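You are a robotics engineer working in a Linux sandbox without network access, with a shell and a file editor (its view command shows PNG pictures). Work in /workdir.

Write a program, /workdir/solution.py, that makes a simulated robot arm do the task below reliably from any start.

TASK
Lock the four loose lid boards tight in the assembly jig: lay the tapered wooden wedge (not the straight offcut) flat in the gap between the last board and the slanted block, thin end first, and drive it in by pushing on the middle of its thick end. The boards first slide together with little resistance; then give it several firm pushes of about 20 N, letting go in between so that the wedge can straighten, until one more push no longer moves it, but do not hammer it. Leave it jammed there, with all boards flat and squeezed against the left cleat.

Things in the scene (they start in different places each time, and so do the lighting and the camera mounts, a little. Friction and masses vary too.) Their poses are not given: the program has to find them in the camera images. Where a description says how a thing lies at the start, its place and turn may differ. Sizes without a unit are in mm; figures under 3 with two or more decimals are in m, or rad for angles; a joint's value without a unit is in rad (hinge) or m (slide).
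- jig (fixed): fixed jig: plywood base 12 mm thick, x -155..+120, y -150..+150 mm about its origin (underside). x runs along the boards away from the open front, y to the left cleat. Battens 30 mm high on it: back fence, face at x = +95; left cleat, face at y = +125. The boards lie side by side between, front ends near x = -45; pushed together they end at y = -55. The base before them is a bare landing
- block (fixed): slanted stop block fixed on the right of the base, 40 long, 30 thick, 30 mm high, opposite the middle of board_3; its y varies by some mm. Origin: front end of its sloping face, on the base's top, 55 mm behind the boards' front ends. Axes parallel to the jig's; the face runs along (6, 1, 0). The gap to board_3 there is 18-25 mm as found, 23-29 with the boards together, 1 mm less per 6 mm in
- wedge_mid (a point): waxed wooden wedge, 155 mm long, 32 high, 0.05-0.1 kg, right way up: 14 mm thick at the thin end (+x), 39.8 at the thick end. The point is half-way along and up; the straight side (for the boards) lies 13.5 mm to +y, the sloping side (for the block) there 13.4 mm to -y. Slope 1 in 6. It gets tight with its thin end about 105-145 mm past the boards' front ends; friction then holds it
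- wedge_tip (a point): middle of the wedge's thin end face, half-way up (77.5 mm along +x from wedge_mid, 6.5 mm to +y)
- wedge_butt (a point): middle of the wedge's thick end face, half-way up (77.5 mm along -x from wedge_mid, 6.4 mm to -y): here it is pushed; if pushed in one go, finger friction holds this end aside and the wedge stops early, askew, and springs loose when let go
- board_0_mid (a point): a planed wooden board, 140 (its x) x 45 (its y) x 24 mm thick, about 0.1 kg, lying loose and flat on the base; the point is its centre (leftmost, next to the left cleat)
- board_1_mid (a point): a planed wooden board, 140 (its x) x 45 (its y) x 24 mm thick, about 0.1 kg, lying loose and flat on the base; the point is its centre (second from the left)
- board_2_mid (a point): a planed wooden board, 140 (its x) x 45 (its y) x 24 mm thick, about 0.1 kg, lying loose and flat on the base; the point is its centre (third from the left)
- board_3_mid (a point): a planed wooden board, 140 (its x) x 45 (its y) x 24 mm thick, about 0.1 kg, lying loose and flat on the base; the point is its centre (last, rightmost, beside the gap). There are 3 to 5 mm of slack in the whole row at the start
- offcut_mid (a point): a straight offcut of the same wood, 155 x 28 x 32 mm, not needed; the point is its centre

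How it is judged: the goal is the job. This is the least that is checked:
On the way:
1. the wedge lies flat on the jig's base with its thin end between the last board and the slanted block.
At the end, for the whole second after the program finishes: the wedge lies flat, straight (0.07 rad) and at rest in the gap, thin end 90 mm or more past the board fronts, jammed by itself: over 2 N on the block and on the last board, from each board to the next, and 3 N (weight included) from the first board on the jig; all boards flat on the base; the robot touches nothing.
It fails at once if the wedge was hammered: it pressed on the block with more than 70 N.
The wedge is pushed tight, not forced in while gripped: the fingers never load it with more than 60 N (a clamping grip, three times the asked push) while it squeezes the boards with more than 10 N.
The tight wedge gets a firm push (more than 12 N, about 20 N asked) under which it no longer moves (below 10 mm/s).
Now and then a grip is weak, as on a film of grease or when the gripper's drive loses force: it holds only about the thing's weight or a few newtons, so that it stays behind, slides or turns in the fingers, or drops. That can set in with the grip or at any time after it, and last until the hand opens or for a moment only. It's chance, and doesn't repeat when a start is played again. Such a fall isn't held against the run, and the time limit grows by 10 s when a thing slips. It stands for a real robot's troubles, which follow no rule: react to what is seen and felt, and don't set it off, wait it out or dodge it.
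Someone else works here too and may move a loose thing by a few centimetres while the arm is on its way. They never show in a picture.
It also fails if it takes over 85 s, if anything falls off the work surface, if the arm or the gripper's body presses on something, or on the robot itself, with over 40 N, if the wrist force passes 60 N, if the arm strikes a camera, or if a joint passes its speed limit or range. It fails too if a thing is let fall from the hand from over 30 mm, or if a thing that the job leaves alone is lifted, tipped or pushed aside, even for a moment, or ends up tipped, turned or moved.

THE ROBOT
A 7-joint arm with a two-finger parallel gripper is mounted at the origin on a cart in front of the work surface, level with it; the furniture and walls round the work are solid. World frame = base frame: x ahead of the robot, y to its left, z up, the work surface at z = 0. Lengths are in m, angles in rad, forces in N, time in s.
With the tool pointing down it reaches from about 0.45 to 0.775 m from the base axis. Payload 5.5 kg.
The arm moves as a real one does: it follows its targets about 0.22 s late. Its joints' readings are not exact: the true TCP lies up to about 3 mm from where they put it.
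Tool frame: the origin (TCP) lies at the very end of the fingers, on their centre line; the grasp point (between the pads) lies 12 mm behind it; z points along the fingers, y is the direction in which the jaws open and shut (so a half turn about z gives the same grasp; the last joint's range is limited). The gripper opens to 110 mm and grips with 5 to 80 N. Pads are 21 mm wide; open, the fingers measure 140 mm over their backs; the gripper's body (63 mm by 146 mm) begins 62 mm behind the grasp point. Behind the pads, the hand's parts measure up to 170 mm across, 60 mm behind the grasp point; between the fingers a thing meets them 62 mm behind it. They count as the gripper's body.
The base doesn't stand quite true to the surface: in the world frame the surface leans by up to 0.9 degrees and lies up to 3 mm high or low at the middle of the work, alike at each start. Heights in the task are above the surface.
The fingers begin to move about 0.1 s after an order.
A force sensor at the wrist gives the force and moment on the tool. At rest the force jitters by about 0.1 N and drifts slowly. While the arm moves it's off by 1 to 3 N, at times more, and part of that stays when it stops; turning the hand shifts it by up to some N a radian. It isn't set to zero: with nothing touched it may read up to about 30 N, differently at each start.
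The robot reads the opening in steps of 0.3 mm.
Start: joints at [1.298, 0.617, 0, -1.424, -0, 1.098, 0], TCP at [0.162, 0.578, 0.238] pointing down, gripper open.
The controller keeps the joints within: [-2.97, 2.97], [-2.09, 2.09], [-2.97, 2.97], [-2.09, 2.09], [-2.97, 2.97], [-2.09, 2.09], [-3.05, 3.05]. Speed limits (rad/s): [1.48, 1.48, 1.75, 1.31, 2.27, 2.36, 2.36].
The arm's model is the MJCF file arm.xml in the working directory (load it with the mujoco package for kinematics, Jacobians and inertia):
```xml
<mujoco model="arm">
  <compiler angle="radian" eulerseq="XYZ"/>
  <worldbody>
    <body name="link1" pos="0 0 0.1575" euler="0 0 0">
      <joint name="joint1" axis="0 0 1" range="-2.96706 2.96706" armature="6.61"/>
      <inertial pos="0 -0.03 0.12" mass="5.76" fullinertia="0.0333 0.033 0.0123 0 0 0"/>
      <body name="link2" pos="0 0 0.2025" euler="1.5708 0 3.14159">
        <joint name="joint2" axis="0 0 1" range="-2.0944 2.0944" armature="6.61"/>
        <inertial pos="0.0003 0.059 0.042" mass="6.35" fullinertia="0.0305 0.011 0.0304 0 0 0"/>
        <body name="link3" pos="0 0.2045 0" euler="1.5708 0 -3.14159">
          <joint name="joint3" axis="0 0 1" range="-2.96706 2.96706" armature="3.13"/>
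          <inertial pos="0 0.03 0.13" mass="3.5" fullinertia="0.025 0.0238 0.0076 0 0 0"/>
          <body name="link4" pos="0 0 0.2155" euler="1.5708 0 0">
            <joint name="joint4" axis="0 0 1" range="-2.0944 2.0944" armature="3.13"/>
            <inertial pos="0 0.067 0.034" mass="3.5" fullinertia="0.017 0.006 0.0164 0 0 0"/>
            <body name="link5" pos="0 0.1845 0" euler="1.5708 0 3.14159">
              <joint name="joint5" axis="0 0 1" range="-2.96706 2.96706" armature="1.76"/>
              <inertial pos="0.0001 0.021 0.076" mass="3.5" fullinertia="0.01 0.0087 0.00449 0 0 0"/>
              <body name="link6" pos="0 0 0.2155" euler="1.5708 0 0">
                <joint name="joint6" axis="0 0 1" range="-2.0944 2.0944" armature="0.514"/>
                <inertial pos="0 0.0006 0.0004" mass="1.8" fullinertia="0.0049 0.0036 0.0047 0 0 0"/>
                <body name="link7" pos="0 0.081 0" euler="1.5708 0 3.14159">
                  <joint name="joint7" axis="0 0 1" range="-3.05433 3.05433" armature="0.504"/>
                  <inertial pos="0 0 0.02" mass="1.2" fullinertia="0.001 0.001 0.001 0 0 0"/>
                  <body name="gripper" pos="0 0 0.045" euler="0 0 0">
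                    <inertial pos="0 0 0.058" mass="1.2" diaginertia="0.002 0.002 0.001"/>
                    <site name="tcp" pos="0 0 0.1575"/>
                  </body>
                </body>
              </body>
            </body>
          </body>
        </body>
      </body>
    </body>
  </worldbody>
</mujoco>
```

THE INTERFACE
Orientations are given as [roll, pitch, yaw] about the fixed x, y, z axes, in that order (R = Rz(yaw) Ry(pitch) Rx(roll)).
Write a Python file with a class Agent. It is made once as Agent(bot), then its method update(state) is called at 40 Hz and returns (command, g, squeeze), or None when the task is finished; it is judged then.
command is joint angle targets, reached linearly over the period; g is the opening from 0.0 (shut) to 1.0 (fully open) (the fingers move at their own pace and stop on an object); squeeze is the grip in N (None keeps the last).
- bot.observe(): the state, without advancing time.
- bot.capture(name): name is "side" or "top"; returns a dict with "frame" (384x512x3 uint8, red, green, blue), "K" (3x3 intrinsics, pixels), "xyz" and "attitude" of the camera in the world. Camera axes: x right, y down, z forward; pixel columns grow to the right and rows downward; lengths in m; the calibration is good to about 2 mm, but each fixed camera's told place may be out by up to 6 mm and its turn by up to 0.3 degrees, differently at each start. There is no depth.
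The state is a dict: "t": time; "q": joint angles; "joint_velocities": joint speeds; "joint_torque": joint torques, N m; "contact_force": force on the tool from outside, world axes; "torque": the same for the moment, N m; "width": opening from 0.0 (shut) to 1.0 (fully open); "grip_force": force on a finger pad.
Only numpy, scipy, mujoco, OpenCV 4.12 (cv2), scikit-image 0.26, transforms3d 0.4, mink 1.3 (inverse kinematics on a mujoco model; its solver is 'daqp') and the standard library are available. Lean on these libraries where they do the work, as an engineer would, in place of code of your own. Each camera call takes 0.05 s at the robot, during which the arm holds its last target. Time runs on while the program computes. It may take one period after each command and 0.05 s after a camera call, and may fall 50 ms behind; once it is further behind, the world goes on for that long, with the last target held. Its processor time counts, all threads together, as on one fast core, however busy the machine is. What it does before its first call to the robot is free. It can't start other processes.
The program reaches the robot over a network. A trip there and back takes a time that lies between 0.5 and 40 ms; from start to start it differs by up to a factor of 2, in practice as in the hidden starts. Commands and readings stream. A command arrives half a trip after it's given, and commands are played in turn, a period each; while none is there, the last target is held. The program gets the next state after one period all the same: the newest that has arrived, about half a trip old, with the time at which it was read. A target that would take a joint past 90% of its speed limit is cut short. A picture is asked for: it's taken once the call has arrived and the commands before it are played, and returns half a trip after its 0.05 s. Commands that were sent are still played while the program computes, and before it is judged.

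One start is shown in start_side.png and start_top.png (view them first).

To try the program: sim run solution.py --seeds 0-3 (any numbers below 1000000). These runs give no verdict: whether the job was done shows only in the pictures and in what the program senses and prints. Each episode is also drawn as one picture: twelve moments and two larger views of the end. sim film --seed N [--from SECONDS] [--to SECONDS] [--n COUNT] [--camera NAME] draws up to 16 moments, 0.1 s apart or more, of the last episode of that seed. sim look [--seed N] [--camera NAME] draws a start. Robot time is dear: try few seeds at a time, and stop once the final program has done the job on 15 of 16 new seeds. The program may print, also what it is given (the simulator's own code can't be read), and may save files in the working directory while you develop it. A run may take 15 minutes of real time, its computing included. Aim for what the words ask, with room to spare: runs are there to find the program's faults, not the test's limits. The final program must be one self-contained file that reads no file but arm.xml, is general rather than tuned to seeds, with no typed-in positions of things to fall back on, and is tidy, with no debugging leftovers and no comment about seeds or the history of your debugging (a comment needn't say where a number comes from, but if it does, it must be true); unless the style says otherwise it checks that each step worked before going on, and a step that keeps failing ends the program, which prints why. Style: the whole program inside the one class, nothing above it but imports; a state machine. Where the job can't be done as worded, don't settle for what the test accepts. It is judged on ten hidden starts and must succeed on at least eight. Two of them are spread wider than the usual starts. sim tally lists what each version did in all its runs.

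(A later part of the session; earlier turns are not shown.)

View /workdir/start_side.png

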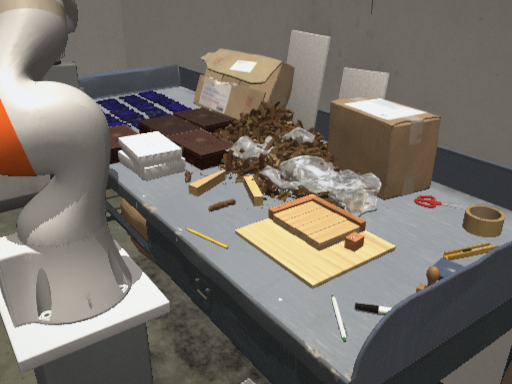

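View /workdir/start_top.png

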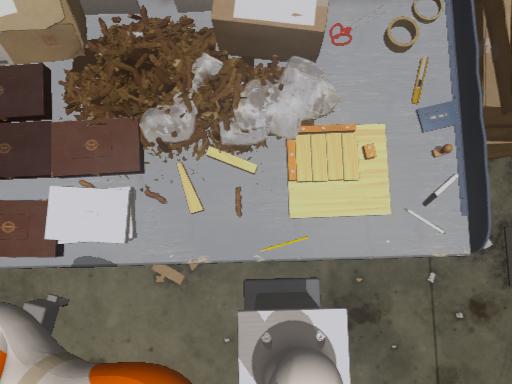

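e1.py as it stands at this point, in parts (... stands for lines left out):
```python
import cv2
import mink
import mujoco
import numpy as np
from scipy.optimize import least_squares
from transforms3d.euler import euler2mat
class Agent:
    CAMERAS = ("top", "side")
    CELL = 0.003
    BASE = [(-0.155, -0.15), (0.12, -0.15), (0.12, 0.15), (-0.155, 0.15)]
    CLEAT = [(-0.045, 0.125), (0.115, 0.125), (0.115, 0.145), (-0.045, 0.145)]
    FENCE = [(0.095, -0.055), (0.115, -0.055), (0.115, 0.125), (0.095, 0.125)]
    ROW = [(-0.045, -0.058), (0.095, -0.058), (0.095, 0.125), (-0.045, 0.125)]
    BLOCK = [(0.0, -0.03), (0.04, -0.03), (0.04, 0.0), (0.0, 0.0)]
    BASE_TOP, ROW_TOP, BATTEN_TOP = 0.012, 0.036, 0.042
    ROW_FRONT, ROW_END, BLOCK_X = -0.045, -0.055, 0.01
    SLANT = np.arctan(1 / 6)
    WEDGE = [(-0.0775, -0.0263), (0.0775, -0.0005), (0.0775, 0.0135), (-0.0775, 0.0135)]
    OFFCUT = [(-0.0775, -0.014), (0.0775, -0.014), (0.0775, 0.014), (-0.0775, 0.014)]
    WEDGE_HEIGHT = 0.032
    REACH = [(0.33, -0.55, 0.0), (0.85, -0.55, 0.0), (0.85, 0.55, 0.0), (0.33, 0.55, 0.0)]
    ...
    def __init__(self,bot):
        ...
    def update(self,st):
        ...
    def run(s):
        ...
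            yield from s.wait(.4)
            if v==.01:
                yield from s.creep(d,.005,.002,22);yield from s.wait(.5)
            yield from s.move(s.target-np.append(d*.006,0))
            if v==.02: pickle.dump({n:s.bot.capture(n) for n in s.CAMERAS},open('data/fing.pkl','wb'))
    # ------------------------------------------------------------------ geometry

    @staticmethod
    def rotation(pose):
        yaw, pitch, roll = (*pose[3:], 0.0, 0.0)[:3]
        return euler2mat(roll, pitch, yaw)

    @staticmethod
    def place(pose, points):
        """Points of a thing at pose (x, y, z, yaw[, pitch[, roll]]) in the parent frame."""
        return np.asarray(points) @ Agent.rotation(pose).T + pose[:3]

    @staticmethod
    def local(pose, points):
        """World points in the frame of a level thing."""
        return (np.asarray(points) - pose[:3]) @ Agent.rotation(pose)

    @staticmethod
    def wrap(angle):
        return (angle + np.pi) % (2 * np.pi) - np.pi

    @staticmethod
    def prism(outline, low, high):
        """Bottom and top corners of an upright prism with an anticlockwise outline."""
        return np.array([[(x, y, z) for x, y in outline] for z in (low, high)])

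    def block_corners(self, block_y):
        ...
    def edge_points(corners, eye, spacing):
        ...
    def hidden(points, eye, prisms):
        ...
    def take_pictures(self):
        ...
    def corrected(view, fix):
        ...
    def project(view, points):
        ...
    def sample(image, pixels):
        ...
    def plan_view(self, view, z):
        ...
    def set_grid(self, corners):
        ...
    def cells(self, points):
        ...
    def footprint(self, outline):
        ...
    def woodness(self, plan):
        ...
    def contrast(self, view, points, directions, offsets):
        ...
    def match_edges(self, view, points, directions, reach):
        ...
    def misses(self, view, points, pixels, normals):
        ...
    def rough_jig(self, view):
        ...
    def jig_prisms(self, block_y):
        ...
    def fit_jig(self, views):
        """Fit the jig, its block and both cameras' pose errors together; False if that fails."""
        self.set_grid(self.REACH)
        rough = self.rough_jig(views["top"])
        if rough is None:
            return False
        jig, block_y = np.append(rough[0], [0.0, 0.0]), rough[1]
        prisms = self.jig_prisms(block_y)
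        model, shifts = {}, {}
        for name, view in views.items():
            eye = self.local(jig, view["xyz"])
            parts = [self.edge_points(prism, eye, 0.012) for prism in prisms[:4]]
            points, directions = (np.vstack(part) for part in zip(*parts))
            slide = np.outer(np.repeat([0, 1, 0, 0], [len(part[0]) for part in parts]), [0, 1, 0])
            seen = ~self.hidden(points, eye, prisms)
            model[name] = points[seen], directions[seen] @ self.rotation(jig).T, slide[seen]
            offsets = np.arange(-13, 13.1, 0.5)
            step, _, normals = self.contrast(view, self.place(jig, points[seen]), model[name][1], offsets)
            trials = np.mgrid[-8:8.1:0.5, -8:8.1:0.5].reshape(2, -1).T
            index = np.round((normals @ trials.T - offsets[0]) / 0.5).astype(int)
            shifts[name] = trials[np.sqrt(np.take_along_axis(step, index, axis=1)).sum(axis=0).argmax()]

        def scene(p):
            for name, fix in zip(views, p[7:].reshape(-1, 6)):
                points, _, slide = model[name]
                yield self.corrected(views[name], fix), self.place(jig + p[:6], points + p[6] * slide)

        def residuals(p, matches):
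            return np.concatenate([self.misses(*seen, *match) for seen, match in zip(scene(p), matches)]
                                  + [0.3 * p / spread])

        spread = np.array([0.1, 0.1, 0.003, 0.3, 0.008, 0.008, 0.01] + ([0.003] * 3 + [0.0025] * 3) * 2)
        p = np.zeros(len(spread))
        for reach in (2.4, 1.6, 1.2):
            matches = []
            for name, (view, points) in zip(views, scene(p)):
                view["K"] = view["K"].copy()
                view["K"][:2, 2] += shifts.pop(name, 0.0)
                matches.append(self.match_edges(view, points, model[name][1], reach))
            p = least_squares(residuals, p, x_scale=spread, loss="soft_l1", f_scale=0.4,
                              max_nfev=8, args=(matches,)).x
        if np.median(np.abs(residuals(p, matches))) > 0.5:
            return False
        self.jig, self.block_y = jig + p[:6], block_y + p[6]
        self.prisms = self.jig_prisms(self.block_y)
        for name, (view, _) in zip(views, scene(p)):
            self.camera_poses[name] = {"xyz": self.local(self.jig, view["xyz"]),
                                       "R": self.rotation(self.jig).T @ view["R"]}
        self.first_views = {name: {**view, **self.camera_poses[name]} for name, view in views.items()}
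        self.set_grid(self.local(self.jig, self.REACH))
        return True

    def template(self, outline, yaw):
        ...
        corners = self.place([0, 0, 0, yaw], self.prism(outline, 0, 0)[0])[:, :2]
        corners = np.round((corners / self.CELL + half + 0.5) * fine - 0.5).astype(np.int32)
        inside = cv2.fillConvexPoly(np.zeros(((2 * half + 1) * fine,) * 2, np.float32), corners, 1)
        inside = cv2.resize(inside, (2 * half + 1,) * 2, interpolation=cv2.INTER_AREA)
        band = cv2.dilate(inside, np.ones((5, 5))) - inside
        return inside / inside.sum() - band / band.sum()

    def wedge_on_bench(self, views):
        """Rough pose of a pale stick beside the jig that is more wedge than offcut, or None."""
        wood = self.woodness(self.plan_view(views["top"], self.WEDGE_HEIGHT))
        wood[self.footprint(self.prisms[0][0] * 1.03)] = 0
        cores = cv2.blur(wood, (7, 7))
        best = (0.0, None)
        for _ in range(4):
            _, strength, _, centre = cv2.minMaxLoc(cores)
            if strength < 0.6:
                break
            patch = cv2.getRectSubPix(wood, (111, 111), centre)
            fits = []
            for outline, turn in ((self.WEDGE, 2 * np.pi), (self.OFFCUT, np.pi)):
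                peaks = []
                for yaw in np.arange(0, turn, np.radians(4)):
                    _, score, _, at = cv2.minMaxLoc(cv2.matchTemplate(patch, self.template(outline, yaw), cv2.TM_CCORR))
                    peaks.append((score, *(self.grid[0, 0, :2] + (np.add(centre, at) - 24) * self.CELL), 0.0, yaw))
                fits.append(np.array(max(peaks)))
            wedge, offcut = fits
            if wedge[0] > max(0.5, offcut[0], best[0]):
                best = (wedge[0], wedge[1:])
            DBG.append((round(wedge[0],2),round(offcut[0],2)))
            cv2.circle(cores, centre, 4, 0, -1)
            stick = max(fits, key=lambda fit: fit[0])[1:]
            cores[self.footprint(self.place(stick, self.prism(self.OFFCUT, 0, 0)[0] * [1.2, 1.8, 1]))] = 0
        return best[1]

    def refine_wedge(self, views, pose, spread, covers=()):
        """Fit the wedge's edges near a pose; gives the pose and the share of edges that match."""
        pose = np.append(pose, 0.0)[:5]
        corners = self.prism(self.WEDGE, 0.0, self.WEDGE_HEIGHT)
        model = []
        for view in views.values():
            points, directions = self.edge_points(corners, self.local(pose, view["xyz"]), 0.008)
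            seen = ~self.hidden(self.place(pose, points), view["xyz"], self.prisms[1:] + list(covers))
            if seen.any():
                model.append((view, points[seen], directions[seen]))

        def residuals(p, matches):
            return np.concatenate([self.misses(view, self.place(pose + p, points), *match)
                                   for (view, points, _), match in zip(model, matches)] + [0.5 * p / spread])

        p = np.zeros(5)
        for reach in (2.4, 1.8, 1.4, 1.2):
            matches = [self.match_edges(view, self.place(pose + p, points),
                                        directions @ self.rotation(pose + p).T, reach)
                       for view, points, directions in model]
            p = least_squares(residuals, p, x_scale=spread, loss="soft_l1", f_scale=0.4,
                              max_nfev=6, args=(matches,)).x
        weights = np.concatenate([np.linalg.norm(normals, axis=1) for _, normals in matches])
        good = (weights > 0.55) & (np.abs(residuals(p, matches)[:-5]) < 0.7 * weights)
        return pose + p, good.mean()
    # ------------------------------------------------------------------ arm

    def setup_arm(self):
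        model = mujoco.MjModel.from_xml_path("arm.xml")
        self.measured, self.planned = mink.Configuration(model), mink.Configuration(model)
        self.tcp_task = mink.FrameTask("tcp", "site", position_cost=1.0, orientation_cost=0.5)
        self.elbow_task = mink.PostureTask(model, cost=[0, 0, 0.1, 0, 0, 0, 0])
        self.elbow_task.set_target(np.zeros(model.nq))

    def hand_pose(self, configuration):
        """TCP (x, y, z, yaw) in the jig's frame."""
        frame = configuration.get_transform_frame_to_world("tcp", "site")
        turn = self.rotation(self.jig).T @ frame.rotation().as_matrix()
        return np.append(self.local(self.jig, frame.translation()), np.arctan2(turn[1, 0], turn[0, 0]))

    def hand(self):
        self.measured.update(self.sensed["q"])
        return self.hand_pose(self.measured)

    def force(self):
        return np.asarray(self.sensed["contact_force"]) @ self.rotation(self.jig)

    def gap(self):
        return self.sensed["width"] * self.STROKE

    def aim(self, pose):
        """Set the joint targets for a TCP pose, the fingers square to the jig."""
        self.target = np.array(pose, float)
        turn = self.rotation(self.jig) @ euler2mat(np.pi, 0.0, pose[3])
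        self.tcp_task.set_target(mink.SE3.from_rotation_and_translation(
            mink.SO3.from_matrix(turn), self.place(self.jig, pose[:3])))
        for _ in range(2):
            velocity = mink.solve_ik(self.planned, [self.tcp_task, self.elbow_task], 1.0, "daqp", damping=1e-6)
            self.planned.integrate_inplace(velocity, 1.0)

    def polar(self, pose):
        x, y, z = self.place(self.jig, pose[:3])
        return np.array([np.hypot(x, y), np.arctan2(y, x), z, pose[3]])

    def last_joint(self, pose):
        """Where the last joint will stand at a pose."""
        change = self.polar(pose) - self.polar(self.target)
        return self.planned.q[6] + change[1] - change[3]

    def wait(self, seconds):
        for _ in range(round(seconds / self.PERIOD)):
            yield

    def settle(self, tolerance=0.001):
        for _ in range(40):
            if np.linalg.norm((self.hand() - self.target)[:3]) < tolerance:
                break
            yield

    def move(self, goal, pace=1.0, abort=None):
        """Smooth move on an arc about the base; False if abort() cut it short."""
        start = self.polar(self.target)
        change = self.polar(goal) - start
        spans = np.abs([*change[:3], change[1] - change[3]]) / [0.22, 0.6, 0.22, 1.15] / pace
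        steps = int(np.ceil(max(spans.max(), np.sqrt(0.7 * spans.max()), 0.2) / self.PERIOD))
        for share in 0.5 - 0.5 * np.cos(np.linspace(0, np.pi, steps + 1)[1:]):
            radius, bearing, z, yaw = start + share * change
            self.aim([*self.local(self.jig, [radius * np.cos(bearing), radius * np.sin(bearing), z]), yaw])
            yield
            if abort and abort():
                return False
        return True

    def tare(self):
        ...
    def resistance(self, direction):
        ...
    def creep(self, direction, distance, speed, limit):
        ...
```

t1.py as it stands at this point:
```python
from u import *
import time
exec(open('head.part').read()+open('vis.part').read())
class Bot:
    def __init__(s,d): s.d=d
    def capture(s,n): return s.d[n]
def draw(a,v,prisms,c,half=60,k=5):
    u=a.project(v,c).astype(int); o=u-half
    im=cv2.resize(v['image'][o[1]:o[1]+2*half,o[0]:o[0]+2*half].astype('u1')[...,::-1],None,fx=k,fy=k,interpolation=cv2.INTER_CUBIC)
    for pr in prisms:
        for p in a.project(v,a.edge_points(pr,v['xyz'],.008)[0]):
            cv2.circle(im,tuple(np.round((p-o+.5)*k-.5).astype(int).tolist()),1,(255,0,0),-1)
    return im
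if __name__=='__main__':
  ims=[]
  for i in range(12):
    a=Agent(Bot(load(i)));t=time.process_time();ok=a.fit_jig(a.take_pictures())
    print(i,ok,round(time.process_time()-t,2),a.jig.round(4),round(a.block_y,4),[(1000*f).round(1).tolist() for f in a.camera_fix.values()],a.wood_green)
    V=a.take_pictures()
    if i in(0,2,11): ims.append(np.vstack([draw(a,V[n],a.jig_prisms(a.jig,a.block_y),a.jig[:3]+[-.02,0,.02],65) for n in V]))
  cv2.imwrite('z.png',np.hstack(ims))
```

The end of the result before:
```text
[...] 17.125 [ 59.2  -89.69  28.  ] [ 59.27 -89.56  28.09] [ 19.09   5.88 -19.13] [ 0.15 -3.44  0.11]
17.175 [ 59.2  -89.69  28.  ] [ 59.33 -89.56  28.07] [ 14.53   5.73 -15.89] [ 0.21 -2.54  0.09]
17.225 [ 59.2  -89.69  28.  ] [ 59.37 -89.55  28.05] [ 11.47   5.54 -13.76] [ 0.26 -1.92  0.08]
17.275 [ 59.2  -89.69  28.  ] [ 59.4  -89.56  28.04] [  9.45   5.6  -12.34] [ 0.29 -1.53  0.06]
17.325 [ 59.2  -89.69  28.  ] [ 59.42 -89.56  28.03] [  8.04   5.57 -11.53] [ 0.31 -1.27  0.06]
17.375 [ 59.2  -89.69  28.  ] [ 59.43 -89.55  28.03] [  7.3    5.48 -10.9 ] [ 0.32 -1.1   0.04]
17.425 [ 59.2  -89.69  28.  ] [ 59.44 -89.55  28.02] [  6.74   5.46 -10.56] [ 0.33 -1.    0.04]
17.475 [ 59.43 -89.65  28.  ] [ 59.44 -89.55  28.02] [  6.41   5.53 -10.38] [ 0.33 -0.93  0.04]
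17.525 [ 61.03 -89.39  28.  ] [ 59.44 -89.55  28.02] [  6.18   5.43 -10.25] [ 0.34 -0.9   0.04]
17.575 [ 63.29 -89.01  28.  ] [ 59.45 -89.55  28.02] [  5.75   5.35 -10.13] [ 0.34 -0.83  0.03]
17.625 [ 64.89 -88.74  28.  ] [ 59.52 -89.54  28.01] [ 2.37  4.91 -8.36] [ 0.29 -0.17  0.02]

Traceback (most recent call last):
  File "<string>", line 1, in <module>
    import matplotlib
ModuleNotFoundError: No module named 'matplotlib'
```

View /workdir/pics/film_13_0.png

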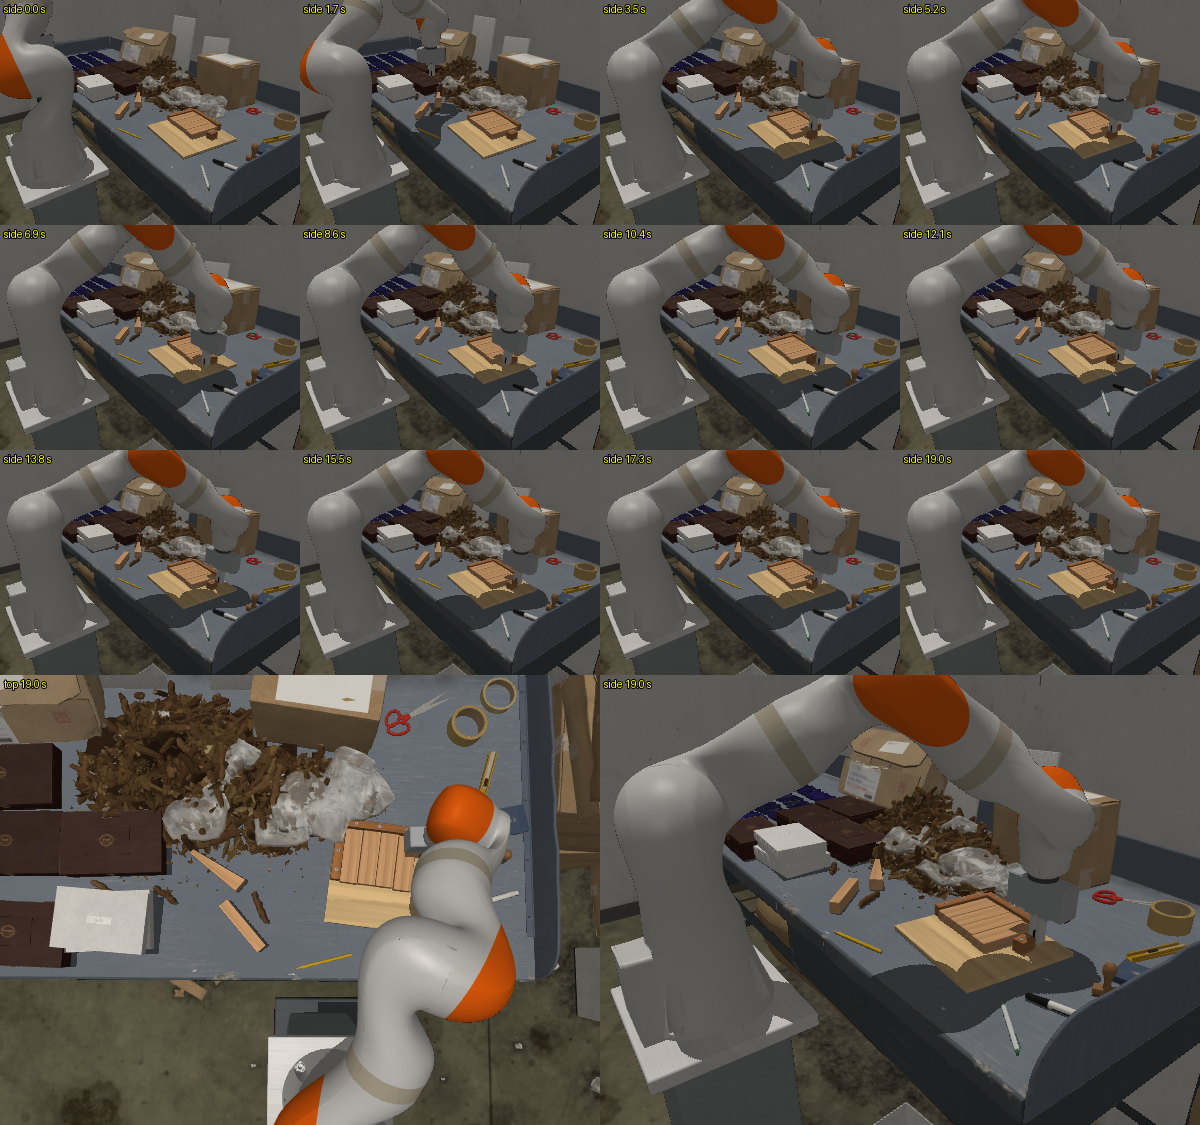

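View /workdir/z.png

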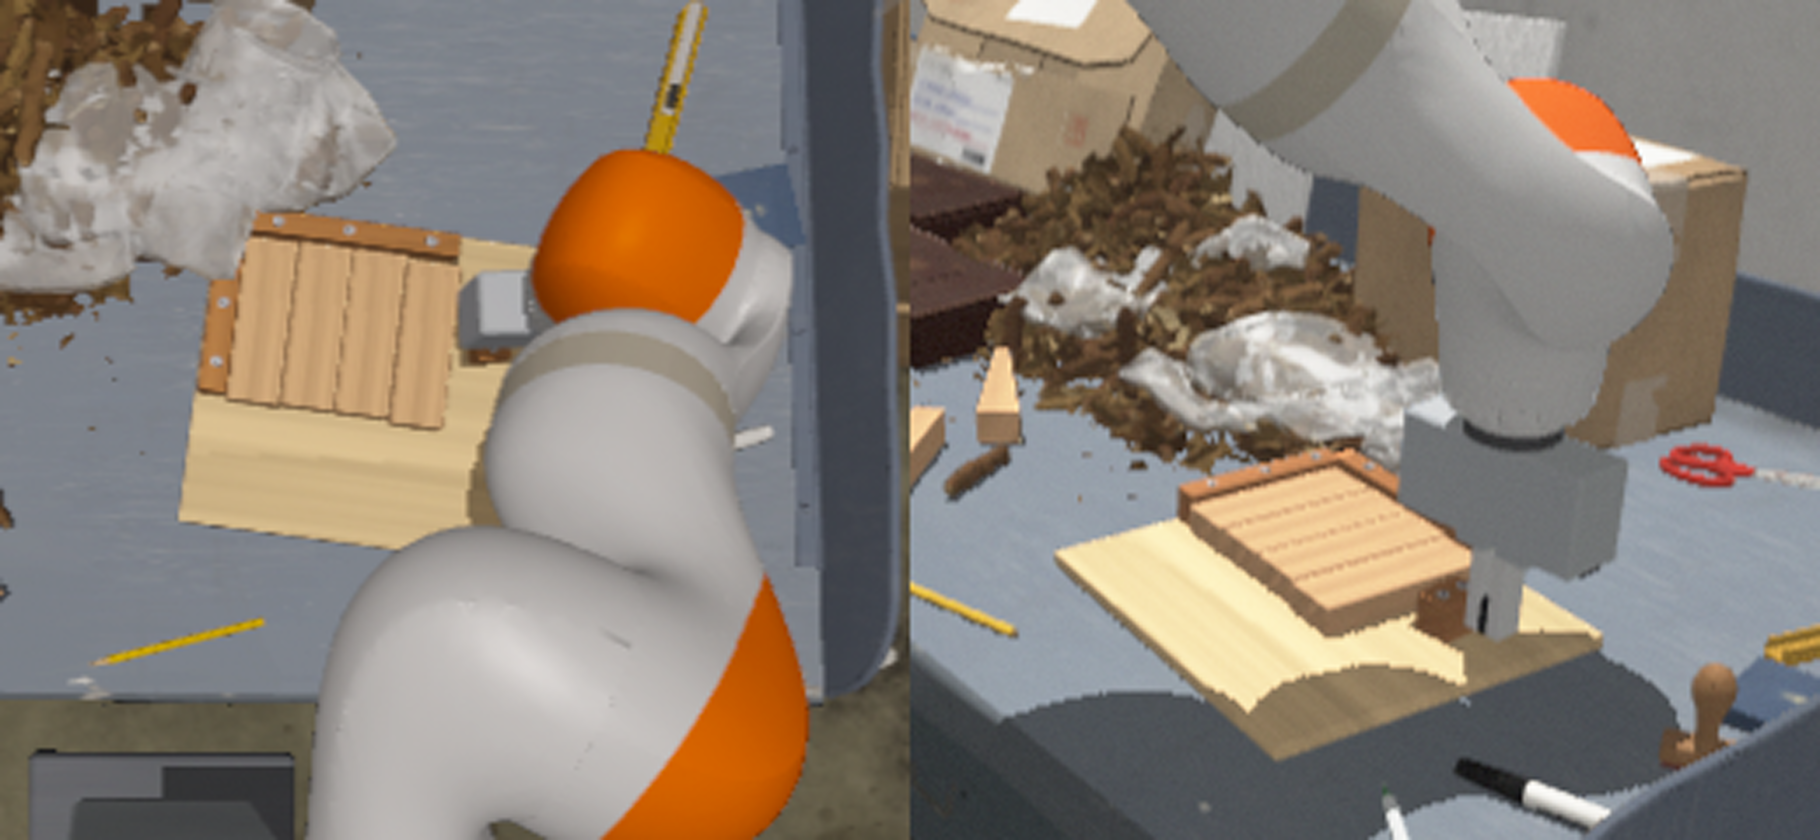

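```bash
cd /workdir; cat > head.part <<'E'
import cv2
import mink
import mujoco
import numpy as np
from scipy.optimize import least_squares
from transforms3d.euler import euler2mat


class Agent:
    """Wedges the lid boards tight in the jig.

    A state machine: each state is a generator that yields once per control period and
    returns the next state, or None to end.

        find_jig -> touch_block -> find_wedge -> pick -> carry -> lay -> find_wedge
                 -> drive -> tighten -> find_wedge -> end

    find_wedge decides from the pictures what is left to do, so a step that goes wrong
    returns there. Poses are (x, y, z, yaw[, pitch[, roll]]) in the jig's frame; the
    wedge's origin is the point of its underside below wedge_mid.
    """

    PERIOD = 0.025
    CAMERAS = ("top", "side")
    REACH = [(0.3, -0.55, 0.0), (0.85, -0.55, 0.0), (0.85, 0.55, 0.0), (0.3, 0.55, 0.0)]
    CELL = 0.003
    X, Y, Z = np.eye(3)

    # Outlines (anticlockwise) and heights of the parts.
    BASE = [(-0.155, -0.15), (0.12, -0.15), (0.12, 0.15), (-0.155, 0.15)]
    CLEAT = [(-0.045, 0.125), (0.115, 0.125), (0.115, 0.145), (-0.045, 0.145)]
    FENCE = [(0.095, -0.055), (0.115, -0.055), (0.115, 0.125), (0.095, 0.125)]
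    ROW = [(-0.045, -0.058), (0.095, -0.058), (0.095, 0.125), (-0.045, 0.125)]
    BLOCK = [(0.0, -0.03), (0.04, -0.03), (0.04, 0.0), (0.0, 0.0)]
    WEDGE = [(-0.0775, -0.0263), (0.0775, -0.0005), (0.0775, 0.0135), (-0.0775, 0.0135)]
    OFFCUT = [(-0.0775, -0.014), (0.0775, -0.014), (0.0775, 0.014), (-0.0775, 0.014)]
    BASE_TOP, ROW_TOP, BATTEN_TOP, WEDGE_HEIGHT = 0.012, 0.036, 0.042, 0.032
    ROW_FRONT, ROW_END, BLOCK_X = -0.045, -0.055, 0.01
    SLOPE = 1 / 6
    SLANT = np.arctan(SLOPE)
    HALF_LENGTH, STRAIGHT_SIDE, THIN_END = 0.0775, 0.0135, 0.014
    BUTT = (-0.0775, -0.0064, 0.016)

    # The hand.
    STROKE, FINGER_HALF_WIDTH, FINGER_THICKNESS = 0.11, 0.011, 0.015
    GRASP = np.array([-0.0175, -0.0014, 0.014, SLANT / 2])
    GRASP_GAP, OPEN_GAP = 0.0316, 0.052
    GRIP, FIST = 15.0, 40.0
    CLEAR_HEIGHT = 0.075

    # The job.
    LAID_TIP = 0.027
    PUSH, TOUCH = 20.0, 4.0
    MIN_DEPTH = 0.09
    MAX_VISITS = {"find_jig": 3, "touch_block": 2, "find_wedge": 14, "pick": 6, "drive": 3}

    def __init__(self, bot):
        self.setup_arm()
        self.bot = bot
        self.sensed = bot.observe()
        self.planned.update(self.sensed["q"])
        self.opening, self.squeeze = self.STROKE, self.FIST
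        self.camera_poses = {}
        self.wedge = None
        self.tight = False
        self.machine = self.run(self.find_jig)

    def update(self, state):
        self.sensed = state
        if next(self.machine, "ended") == "ended":
            return None
        return self.planned.q.copy(), self.opening / self.STROKE, self.squeeze

    def run(self, state):
        visits = {}
        while state:
            name = state.__name__
            visits[name] = visits.get(name, 0) + 1
            if visits[name] > self.MAX_VISITS.get(name, np.inf):
                self.report(f"giving up: {name} keeps failing")
                return
            state = yield from state()

    def report(self, text):
        print(f"{self.sensed['t']:5.1f} s  {text}")

E
cat > states.part <<'E'
    # ------------------------------------------------------------------ states

    def find_jig(self):
        yield
        if not self.fit_jig(self.take_pictures()):
            self.report("the jig is not seen")
            return self.find_jig
        self.target = self.hand_pose(self.planned)
        return self.touch_block

    def touch_block(self):
        """Feel the block's top, right side and front, to tie the cameras' jig to the arm's."""
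        block = [self.BLOCK_X, self.block_y, 0.0, self.SLANT]
        along, across, up = self.rotation(block).T
        self.opening = 0.0
        top, low = self.BATTEN_TOP, self.BATTEN_TOP - 0.012
        yaw = self.hand_yaw(np.append(self.place(block, [0, 0, top]), self.SLANT))

        def at(x, y, z):
            return np.append(self.place(block, [x, y, z]), yaw)

        side, front = -0.03 - self.FINGER_THICKNESS, -self.FINGER_HALF_WIDTH
        probes = [(-up, 0.006, at(0.02, -0.015, top), [at(0.02, -0.015, 0.09), at(0.02, -0.015, top + 0.011)]),
                  (across, 0.012, at(0.02, side, low),
                   [at(0.02, side - 0.017, top + 0.008), at(0.02, side - 0.017, low)]),
                  (along, 0.012, at(front, -0.022, low),
                   [at(front - 0.017, side - 0.008, low), at(front - 0.017, -0.022, low)])]
        for direction, speed, expected, path in probes:
            for pose in path:
                yield from self.move(pose)
            yield from self.settle(0.002)
            touch = yield from self.creep(direction, 0.034, speed, self.TOUCH)
            yield from self.shift(-0.006 * direction)
            if touch is None:
                self.report("the block is not felt where it was seen")
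                yield from self.rise()
                return self.touch_block
            error = direction * ((touch - expected)[:3] @ direction)
            self.jig[:3] = self.place(self.jig, error)
            self.target[:3] -= error
        yield from self.rise()
        return self.find_wedge

    def find_wedge(self):
        """Look for the wedge with the arm out of the way, and choose the next step."""
        if self.wedge is not None:
            yield from self.step_aside()
        views = self.take_pictures()
        wedge = self.locate_wedge(views)
        yield
        if wedge is None:
            self.report("the wedge is not seen")
            self.wedge = self.target.copy() if self.wedge is None else self.wedge
            self.unseen += 1
            return self.find_wedge if self.unseen < 3 else None
        self.wedge, self.unseen = wedge, 0
        self.side_fit = self.fit_from_side(views, wedge)
        if not self.in_gap(wedge):
            self.tight = False
            return self.pick
        depth = self.tip(wedge)[0] - self.ROW_FRONT
        if self.tight and depth > self.MIN_DEPTH and abs(self.wrap(wedge[3])) < 0.05:
            self.report(f"done: the wedge is tight, {1000 * depth:.0f} mm past the board fronts")
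            return None
        return self.drive

    def pick(self):
        """Grip the wedge from above, near its centre of mass."""
        grasp = np.append(self.place(self.wedge, self.GRASP[:3]), self.wedge[3] + self.GRASP[3])
        grasp[3] = self.hand_yaw(grasp, turn=-self.wrap(self.wedge[3]))
        self.opening, self.squeeze = self.OPEN_GAP, self.GRIP
        yield from self.move(self.raised(grasp, max(0.05, self.CLEAR_HEIGHT + 0.01 - grasp[2])))
        yield from self.move(self.raised(grasp, 0.03))
        yield from self.settle(0.003)
        (was, quality_was), (now, quality) = self.side_fit, self.fit_from_side(self.take_pictures(), self.wedge)
        if quality < 0.75 * quality_was or np.linalg.norm((now - was)[:4] * [1, 1, 1, 0.07]) > 0.004:
            self.report("the wedge has been moved")
            return self.find_wedge
        if (yield from self.creep(-self.Z, 0.018, 0.015, 6.0, rest=False)) is not None \
                or (yield from self.creep(-self.Z, 0.012, 0.02, 6.0, tare=False)) is not None:
            self.report("the fingers met something on the way down")
            return self.find_wedge
        self.opening = 0.0
        yield from self.fingers_at_rest()
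        self.held_gap = self.gap()
        if abs(self.held_gap - self.GRASP_GAP) > 0.003:
            self.report(f"bad grip: the fingers are {1000 * self.held_gap:.1f} mm apart")
            return self.let_go
        self.in_hand = self.relative(self.target, self.wedge)
        return self.carry

    def carry(self):
        """Take the wedge to the landing, beside the last board and short of the block."""
        start = np.array([self.BLOCK_X - 0.016 - self.HALF_LENGTH, self.ROW_END - 0.012 - self.STRAIGHT_SIDE,
                          self.BASE_TOP, 0.0])
        goal = self.hand_for(start)
        goal[2] = self.CLEAR_HEIGHT
        for pose in (self.raised(self.target, max(0.03, self.CLEAR_HEIGHT - self.target[2])), goal):
            if not (yield from self.move(pose, abort=self.slipped)):
                self.report("the wedge slipped")
                return self.put_down
        return self.lay

    def lay(self):
        """Lower the wedge onto the base and slide its thin end into the gap."""
        yield from self.move(self.raised(self.target, -0.025), abort=self.slipped)
        yield from self.settle(0.002)
        floor = self.BASE_TOP + self.GRASP[2]
        touch = yield from self.creep(-self.Z, self.target[2] - floor + 0.007, 0.012, 3.0, abort=self.slipped)
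        if touch is None or self.slipped():
            self.report("the wedge slipped")
            return self.put_down
        yield from self.move(self.raised(touch, 0.001))
        yield from self.settle()
        expected = self.compose(self.target, self.in_hand)
        expected[2] = self.BASE_TOP + 0.001
        self.wedge, quality = self.fit_from_side(self.take_pictures(), expected)
        if quality < 0.5 or touch[2] > floor + 0.019:
            self.report("the wedge does not lie on the base as planned")
            return self.let_go
        self.in_hand = self.relative(self.target, self.wedge)
        play = self.ROW_END - self.block_y - self.THIN_END - (self.LAID_TIP - self.BLOCK_X) * self.SLOPE
        y = self.ROW_END - 0.4 * play - self.STRAIGHT_SIDE
        for tip in (self.BLOCK_X - 0.008, self.LAID_TIP):
            goal = self.hand_for([tip - self.HALF_LENGTH, y, self.wedge[2], 0.0])
            goal[0] = min(goal[0], self.ROW_FRONT - self.FINGER_HALF_WIDTH - 0.007)
            yield from self.tare()
            if not (yield from self.move(goal, pace=0.12, abort=lambda: np.linalg.norm(self.load()) > 8.0)):
                self.report("the wedge caught on the way into the gap")
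                self.aim(self.hand())
                break
        yield from self.settle()
        self.wedge = self.compose(self.target, self.in_hand)
        return self.let_go

    def put_down(self):
        """After a slip: lower what is still between the fingers until it rests."""
        yield from self.settle(0.003)
        self.wedge = self.compose(self.target, self.in_hand)
        yield from self.creep(-self.Z, self.target[2] - self.GRASP[2], 0.02, self.TOUCH,
                              abort=lambda: self.gap() < 0.01)
        return self.let_go

    def let_go(self):
        self.opening = self.OPEN_GAP - 0.008
        yield from self.fingers_at_rest()
        yield from self.rise()
        return self.find_wedge

    def drive(self):
        """Push the thick end with the shut fingers until the boards have closed up."""
        self.opening, self.squeeze, self.tight = 0.0, self.FIST, False
        butt = self.place(self.wedge, self.BUTT)
        start = np.array([butt[0] - self.FINGER_HALF_WIDTH - 0.008, butt[1], self.BASE_TOP + 0.008, 0.0])
        start[3] = self.hand_yaw(start)
        yield from self.move(self.raised(start, self.CLEAR_HEIGHT - start[2]))
        yield from self.move(start, pace=0.5)
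        yield from self.settle()
        tight_tip = self.BLOCK_X + (self.ROW_END - self.block_y - self.THIN_END) / self.SLOPE
        end = [tight_tip - 2 * self.HALF_LENGTH - self.FINGER_HALF_WIDTH,
               self.ROW_END - self.STRAIGHT_SIDE + self.BUTT[1], start[2]]
        way = end - start[:3]
        touch = None
        if way[0] > 0.02:
            length = np.linalg.norm(way)
            touch = yield from self.creep(way / length, length - 0.008, 0.018, 7.0, rest=False)
        if touch is None:
            touch = yield from self.creep(self.X, self.last_x() - self.target[0], 0.008, 7.0, tare=way[0] <= 0.02)
        if touch is None:
            self.report("the wedge gave no resistance")
            yield from self.shift(-0.008 * self.X)
            return self.find_wedge
        return self.tighten

    def tighten(self):
        """Firm pushes, letting go in between, until they no longer move the wedge."""
        reached = []
        while not self.tight and len(reached) < 10:
            yield from self.move(self.target - [0.003, 0, 0, 0])
            yield from self.wait(0.25)
            x = yield from self.firm_push()
            if x is None:
                break
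            reached.append(x)
            self.tight = len(reached) >= 4 and x - reached[-2] < 0.0001 and x - reached[-3] < 0.0003
        self.report("pushes gained (mm): " + " ".join(f"{1000 * gain:.2f}" for gain in np.diff(reached)))
        yield from self.shift(-0.008 * self.X)
        return self.find_wedge

    # ------------------------------------------------------------------ pieces of the job

    def firm_push(self):
        """Build the force up to PUSH and hold it; gives the hand's x then, or None."""
        yield from self.tare()
        held = []
        for _ in range(round(8.0 / self.PERIOD)):
            force = -self.load()[0]
            speed = np.clip(0.00035 * (self.PUSH + 0.5 - force), -0.01, 0.006)
            self.aim(self.target + [speed * self.PERIOD, 0, 0, 0])
            yield
            if force > self.PUSH - 1.5:
                held.append(self.hand()[0])
            if len(held) >= 14:
                x = np.mean(held[-4:])
                self.aim([x, *self.target[1:]])
                return x
            if self.target[0] > self.last_x():
                break
        return None

    def last_x(self):
        """How far the fingers can push before they reach the boards' front ends."""
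        return self.ROW_FRONT - self.FINGER_HALF_WIDTH - 0.002

    def tip(self, wedge):
        return self.place(wedge, [self.HALF_LENGTH, self.STRAIGHT_SIDE - self.THIN_END / 2, 0.0])

    def in_gap(self, wedge):
        x, y, _ = self.tip(wedge)
        return (x > self.BLOCK_X + 0.003 and self.block_y < y < self.ROW_END and abs(self.wrap(wedge[3])) < 0.2
                and abs(wedge[2] - self.BASE_TOP) < 0.006 and abs(wedge[4]) < 0.06)

    def slipped(self):
        return abs(self.gap() - self.held_gap) > 0.002

    def hand_for(self, wedge):
        """The hand's pose that brings the held wedge to a pose."""
        hand = self.compose(wedge, self.relative(self.in_hand, np.zeros(4)))
        hand[3] = self.target[3] + self.wrap(hand[3] - self.target[3])
        if abs(self.last_joint(hand)) > 3.0:
            hand[3] += 2 * np.pi * np.sign(self.last_joint(hand))
        return hand

    def step_aside(self):
        """Lift the hand and swing it to the left of the wedge, out of both cameras' way."""
        yield from self.rise()
        here = self.polar(self.target)
        bearing = min(self.polar(self.wedge)[1] + 0.65 + 0.35 * self.unseen, 1.35)
        yaw = here[3] + bearing - here[1]
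        yield from self.move([*self.local(self.jig, [0.55 * np.cos(bearing), 0.55 * np.sin(bearing), 0.17]), yaw])
        yield from self.settle(0.02)

E
python - <<'E'
m=open('mot.part').read()
a=m.index("    def tare")
m=m[:a]+'''    def shift(self, offset):
        yield from self.move(self.target + np.append(offset, 0.0))

    def rise(self):
        if self.target[2] < self.CLEAR_HEIGHT - 0.001:
            yield from self.shift(self.Z * (self.CLEAR_HEIGHT - self.target[2]))

    def fingers_at_rest(self):
        yield from self.wait(0.25)
        gaps = []
        while len(gaps) < 6 or (np.ptp(gaps[-6:]) > 0.0004 and len(gaps) < 60):
            gaps.append(self.gap())
            yield

    def tare(self):
        readings = []
        for _ in range(4):
            yield
            readings.append(self.force())
        self.zero = np.mean(readings, axis=0)

    def load(self):
        return self.force() - self.zero

    def creep(self, direction, distance, speed, limit, tare=True, rest=True, abort=None):
        """Straight move that backs off on meeting the limit force; gives the TCP there, or None."""
        if tare:
            yield from self.tare()
        start, line = self.target, np.append(direction, 0.0)
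        for i in range(int(np.ceil((distance / speed + 0.35 * rest) / self.PERIOD))):
            self.aim(start + line * min(distance, (i + 1) * speed * self.PERIOD))
            yield
            if -self.load() @ direction > limit:
                touch = start + line * ((self.hand() - start) @ line)
                self.aim(touch - 0.001 * line)
                return touch
            if abort and abort():
                break
        return None
'''
m=m.replace('''    def wait(self''','''    def hand_yaw(self, pose, turn=0.0):
        """The yaw equal to the pose's, give or take half turns, that suits the last joint.

        It leaves room for the hand to turn on by the given angle on its way to the jig.
        """
        def cost(yaw):
            first, second = self.last_joint([*pose[:3], yaw]), self.last_joint([-0.1, -0.08, 0.0, yaw + turn])
            return abs(first - self.planned.q[6]) + 100 * (abs(first) > 2.85) + 10 * (abs(second) > 2.85)

        nearest = self.target[3] + self.wrap(pose[3] - self.target[3])
        return min(nearest + np.pi * np.arange(-2, 3), key=cost)

    def wait(self''')
m=m.replace("return np.append(self.local(self.jig, frame.translation()), np.arctan2(turn[1, 0], turn[0, 0]))","return np.append(self.local(self.jig, frame.translation()), np.arctan2(turn[1, 0], turn[0, 0]))")
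m=m.replace('''        return self.hand_pose(self.measured)''','''        pose = self.hand_pose(self.measured)
        pose[3] = self.target[3] + self.wrap(pose[3] - self.target[3])
        return pose''')
m=m.replace("np.sqrt(0.7 * spans.max())","np.sqrt(0.7 * spans.max() * pace)")
open('mot.part','w').write(m)

s=open('vis.part').read()
s=s.replace('''    @staticmethod
    def wrap''','''    @staticmethod
    def compose(frame, pose):
        return np.append(Agent.place(frame[:4], pose[:3]), frame[3] + pose[3])

    @staticmethod
    def relative(frame, pose):
        return np.append(Agent.local(frame[:4], pose[:3]), pose[3] - frame[3])

    @staticmethod
    def raised(pose, height):
        return pose + [0.0, 0.0, height, 0.0]

    @staticmethod
    def wrap''')
s=s.replace('"""World points in the frame of a level thing."""','"""Points of the parent frame in the frame of a thing at pose."""')
a=s.index("    def wedge_on_bench");b=s.index("    def refine_wedge")
s=s[:a]+'''    def wedge_on_bench(self, views):
        """Rough pose of a pale stick beside the jig that is more wedge than offcut, or None."""
        wood = self.woodness(self.plan_view(views["top"], self.WEDGE_HEIGHT))
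        wood[self.footprint(self.prisms[0][0] * 1.03)] = 0
        cores = cv2.blur(wood, (7, 7))
        headings = np.radians(np.arange(0, 180, 3))
        spokes = np.arange(-30, 31)[:, None] * np.dstack([np.cos(headings), np.sin(headings)])[0, :, None]
        best = (0.0, None)
        for _ in range(4):
            _, strength, _, centre = cv2.minMaxLoc(cores)
            if strength < 0.7:
                break
            heading = headings[self.sample(cv2.blur(wood, (5, 5)), spokes + centre).sum(axis=1).argmax()]
            yaws = heading + np.radians(np.arange(-16, 17, 4))
            patch = cv2.getRectSubPix(wood, (111, 111), centre)
            fits = []
            for outline, trials in ((self.WEDGE, [*yaws, *(yaws + np.pi)]), (self.OFFCUT, yaws)):
                peaks = []
                for yaw in trials:
                    scores = cv2.matchTemplate(patch, self.template(outline, yaw), cv2.TM_CCORR)
                    _, score, _, at = cv2.minMaxLoc(scores)
                    peaks.append((score, *(self.grid[0, 0, :2] + (np.add(centre, at) - 24) * self.CELL), 0.0, yaw))
                fits.append(np.array(max(peaks)))
            wedge, offcut = fits
            if wedge[0] > max(0.5, offcut[0], best[0]):
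                best = (wedge[0], wedge[1:])
            stick = max(fits, key=lambda fit: fit[0])[1:]
            cores[self.footprint(self.place(stick, self.prism(self.OFFCUT, 0, 0)[0] * [1.2, 1.8, 1]))] = 0
            cv2.circle(cores, centre, 4, 0, -1)
        return best[1]

    def new_edges(self, name, view, z, window):
        """Strength and direction (as a doubled angle) of what has changed since the first look."""
        pixels = self.project(view, self.grid[window] + [0.0, 0.0, z])
        change = self.sample(view["image"] - self.first_views[name]["image"], pixels)
        dx, dy = (cv2.Sobel(change, cv2.CV_32F, *order, scale=0.25) for order in ((1, 0), (0, 1)))
        edges = np.sum((dx + 1j * dy) ** 2, axis=-1)
        return (edges / (np.abs(edges) + 15.0 ** 2)).astype(np.complex64)

    def wedge_on_jig(self, views, level):
        """Rough pose at which the wedge's outline, lying at a level, best explains the new edges."""
        margin = 30
        corners = np.round(self.cells(self.BASE)).astype(int)
        (x0, y0), (x1, y1) = np.maximum(corners.min(axis=0) - margin - 15, 0), corners.max(axis=0) + margin + 15
        window = np.s_[y0:y1, x0:x1]
        edges = sum(self.new_edges(name, view, level + self.WEDGE_HEIGHT, window) for name, view in views.items())
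        rows, columns = np.array(edges.shape) - 2 * margin
        outline = self.edge_points(self.prism(self.WEDGE, 0.0, self.WEDGE_HEIGHT), self.Z, 0.008)
        peaks = []
        for yaw in np.radians(np.arange(0, 360, 3)):
            points, directions = (self.place([0, 0, 0, yaw], part) for part in outline)
            score, last = np.zeros((rows, columns), np.float32), None
            for (u, v), direction in zip(np.round(points[:, :2] / self.CELL).astype(int) + margin, directions):
                if last is None or (direction != last).any():
                    last = direction
                    response = np.maximum((edges * np.complex64(-complex(direction[0], -direction[1]) ** 2)).real, 0)
                score += response[v:v + rows, u:u + columns]
            _, top, _, (u, v) = cv2.minMaxLoc(score)
            peaks.append((top, *self.grid[window][v + margin, u + margin, :2], level, yaw))
        return np.array(max(peaks)[1:])

    def resting(self, pose, eye):
        """The pose, as seen from the eye, brought to rest on whatever parts lie below it."""
        along = np.linspace(-self.HALF_LENGTH, self.HALF_LENGTH, 32)
        points = self.place(pose, np.outer(along, self.X))
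        heights = np.zeros(len(along))
        for _, top in self.prisms:
            outline = top[:, :2].astype(np.float32)
            inside = np.array([cv2.pointPolygonTest(outline, point[:2], False) > 0 for point in points])
            heights[inside] = np.maximum(heights[inside], top[0, 2])
        slopes = np.arange(-40, 41) / 100
        levels = np.max(heights - np.outer(slopes, along), axis=1)
        best = np.argmin(levels + slopes * self.GRASP[0])
        ray = (eye - pose[:3]) / (eye[2] - pose[2])
        return np.array([*(pose[:3] + ray * (levels[best] - pose[2])), pose[3], -np.arctan(slopes[best])])

    def locate_wedge(self, views):
        """The wedge's pose, on the bench or on the jig, or None."""
        def candidates():
            yield self.wedge_on_bench(views)
            if self.wedge is not None:
                yield self.wedge_on_jig(views, self.BASE_TOP)
                yield self.wedge_on_jig(views, self.ROW_TOP)
                yield self.wedge_on_jig({"top": views["top"]}, self.BASE_TOP)

        best, best_quality = None, 0.55
        for rough in candidates():
            if rough is not None:
                for start in (rough, self.resting(rough, views["top"]["xyz"])):
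                    pose, quality = self.refine_wedge(views, start, [0.02, 0.02, 0.003, 0.2, 0.02])
                    if quality > best_quality:
                        best, best_quality = pose, quality
            if best_quality > 0.8:
                break
        return best

    def fit_from_side(self, views, pose):
        """Refit a wedge of known height in the side view, which the hand above it leaves free."""
        width, reach = self.FINGER_HALF_WIDTH + 0.003, self.gap() / 2
        covers = [self.place(self.hand(), self.prism([(-width, y0), (width, y0), (width, y1), (-width, y1)], 0, 0.08))
                  for y0, y1 in ((reach, reach + 0.018), (-reach - 0.018, -reach))]
        return self.refine_wedge({"side": views["side"]}, pose, [0.01, 0.01, 0.0003, 0.1, 0.003], covers)

'''+s[b:]
s=s.replace("pose = np.append(pose, 0.0)[:5]\n","pose, spread = np.append(pose, 0.0)[:5], np.array(spread)\n")
open('vis.part','w').write(s)
h=open('head.part').read().replace("        self.tight = False\n","        self.unseen = 0\n        self.tight = False\n")
open('solution.py','w').write(h+open('states.part').read()+open('mot.part').read()+"\n"+s)
E
cat > dbg.part <<'E'

import pickle, os, time
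np.set_printoptions(precision=4,suppress=True,linewidth=200)
Base=Agent
class Agent(Base):
    def __init__(s,bot):
        s.L=[];s.S=[];s.F=[];super().__init__(bot)
    def run(s,state):
        for n in 'find_jig touch_block find_wedge pick carry lay put_down let_go drive tighten'.split():
            def mk(f,n):
                def g():
                    s.cur=n;s.t0=s.sensed['t']
                    r=yield from f()
                    print('%5.1f end %s'%(s.sensed['t'],n), s.jig if n in('find_jig','touch_block') else '', 'gap %.1f'%(1e3*s.gap()) if n in('pick','carry') else '')
                    return r
                g.__name__=n;return g
            setattr(s,n,mk(getattr(s,n),n))
        yield from super().run(s.find_jig)
    def update(s,st):
        r=super().update(st)
        if hasattr(s,'target'): s.L.append([st['t'],*s.target,*s.hand(),*s.force(),s.gap(),st['grip_force']])
        if r is None or (st['t']>84 and not s.F):
            s.F=[1];n='runs/%d_%d.pkl'%(time.time()%1e6,os.getpid());print(n)
            pickle.dump(dict(L=np.array(s.L),S=s.S,**{k:getattr(s,k) for k in('jig','block_y','prisms','first_views','grid','wood_green')}),open(n,'wb'))
        return r
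    def keep(s,k,v,p,q=None,e=None):
        s.S.append(dict(k=k,t=s.sensed['t'],v={n:{**x,'image':x['image'].astype('u1')} for n,x in v.items()},p=p,q=q,e=e,hand=s.hand(),gap=s.gap()))
    def locate_wedge(s,v):
        s.Q=[];t=time.process_time();p=super().locate_wedge(v);print('   locate',p,np.round(s.Q,2),'%.2fs'%(time.process_time()-t));s.keep('loc',v,p);return p
    def refine_wedge(s,*a):
        r=super().refine_wedge(*a);s.Q.append(r[1]);return r
    def fit_from_side(s,v,p):
        r=super().fit_from_side(v,p)
        if s.cur!='find_wedge': print('   side',s.cur,1e3*(r[0][:4]-p[:4]),'%.2f'%r[1],'(was %.2f)'%s.side_fit[1],'z %.1f'%(1e3*s.target[2]));s.keep(s.cur,v,r[0],r[1],p)
        return r
E
mkdir -p runs; cat solution.py dbg.part > dev.py; sim run dev.py --seeds 0-1
```

```text
seed 0: ran (43.23 s, 1.17 s of it while the program computed)
  peaks (forces smoothed over 0.04 s; joint_speed as a share of its limit): {'wrist_N': 28.68, 'joint_speed': 0.63}
  printed:
      0.0 end find_jig [ 0.5809 -0.1503 -0.0035 -0.1256  0.0021  0.012 ] 
     11.0 end touch_block [ 0.5766 -0.152   0.0004 -0.1256  0.0021  0.012 ] 
       locate [-0.0556  0.4445 -0.0017  1.0127 -0.002 ] [0.98 0.98] 0.79s
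     11.4 end find_wedge  
       side pick [ 1.8266  1.5486 -0.0003 -7.6771] 0.90 (was 0.97) z 42.3
     16.3 end pick  gap 30.7
     18.3 end carry  gap 30.7
       side lay [ -3.3606  -2.5479  -0.0195 -25.5547] 0.57 (was 0.97) z 26.4
     23.3 end lay  
     24.2 end let_go  
       locate [-0.0474 -0.0708  0.0122  0.0121 -0.0021] [0.66 0.66 0.83 0.83] 1.08s
     25.9 end find_wedge  
     31.8 end drive  
     39.4 s  pushes gained (mm): 0.02 0.01 0.01
     39.6 end tighten  
       locate [-0.0089 -0.0682  0.0114  0.0274  0.0062] [0.65 0.65 0.76 0.76 0.7  0.61 0.76 0.76] 1.40s
     41.9 s  done: the wedge is tight, 113 mm past the board fronts
     41.9 end find_wedge  
    runs/223846_1299.pkl
seed 1: ran (43.81 s, 1.79 s of it while the program computed)
  peaks (forces smoothed over 0.04 s; joint_speed as a share of its limit): {'wrist_N': 20.39, 'joint_speed': 0.69}
  printed:
      0.0 end find_jig [ 0.5686 -0.129  -0.005   0.1172 -0.0036  0.0072] 
     11.0 end touch_block [ 0.5669 -0.1305  0.0001  0.1172 -0.0036  0.0072] 
       locate [ 0.0446  0.3153 -0.0009  2.0154 -0.0019] [0.97 0.97] 0.76s
     11.4 end find_wedge  
       side pick [2.49   0.3763 0.0084 0.4882] 0.87 (was 0.95) z 43.1
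     16.0 end pick  gap 30.7
     17.7 end carry  gap 30.7
       side lay [-3.9072  0.4708  0.0093 -3.3858] 0.38 (was 0.95) z 25.6
     21.0 s  the wedge does not lie on the base as planned
     21.0 end lay  
     22.0 end let_go  
       locate [-0.0851 -0.081   0.0133  0.0049 -0.0006] [0.92 0.92] 1.02s
     23.8 end find_wedge  
       side pick [-2.962  -0.6816  0.0111 10.2255] 0.52 (was 0.89) z 57.3
     25.4 s  the wedge has been moved
     25.4 end pick  gap 52.1
       locate [-0.085  -0.081   0.0133  0.0049 -0.0007] [0.92 0.92] 1.01s
     27.5 end find_wedge  
       side pick [-2.4535 -0.4687  0.0118  8.5623] 0.49 (was 0.89) z 57.3
     29.2 s  the wedge has been moved
     29.2 end pick  gap 52.1
       locate [-0.0849 -0.081   0.0133  0.0051 -0.001 ] [0.93 0.93] 1.01s
     31.3 end find_wedge  
       side pick [-2.7087 -0.4433  0.0159  8.1367] 0.49 (was 0.90) z 57.2
     33.0 s  the wedge has been moved
     33.0 end pick  gap 52.1
       locate [-0.085  -0.0811  0.0133  0.0046 -0.0009] [0.92 0.92] 0.82s
     35.1 end find_wedge  
       side pick [-2.7277 -0.3999  0.0136  7.321 ] 0.51 (was 0.93) z 57.2
     36.7 s  the wedge has been moved
     36.7 end pick  gap 52.1
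       locate [-0.085  -0.081   0.0133  0.005  -0.0008] [0.91 0.91] 0.77s
     38.8 end find_wedge  
       side pick [-2.5409 -0.4845  0.008   3.4416] 0.51 (was 0.92) z 57.3
     40.4 s  the wedge has been moved
     40.4 end pick  gap 52.1
       locate [-0.0851 -0.081   0.0133  0.0046 -0.0008] [0.93 0.93] 0.74s
     42.5 end find_wedge  
     42.5 s  giving up: pick keeps failing
    runs/223858_1298.pkl
seed 0 drawn, picture: /workdir/pics/film_15_0.png
seed 1 drawn, picture: /workdir/pics/film_15_1.png
2 run
```

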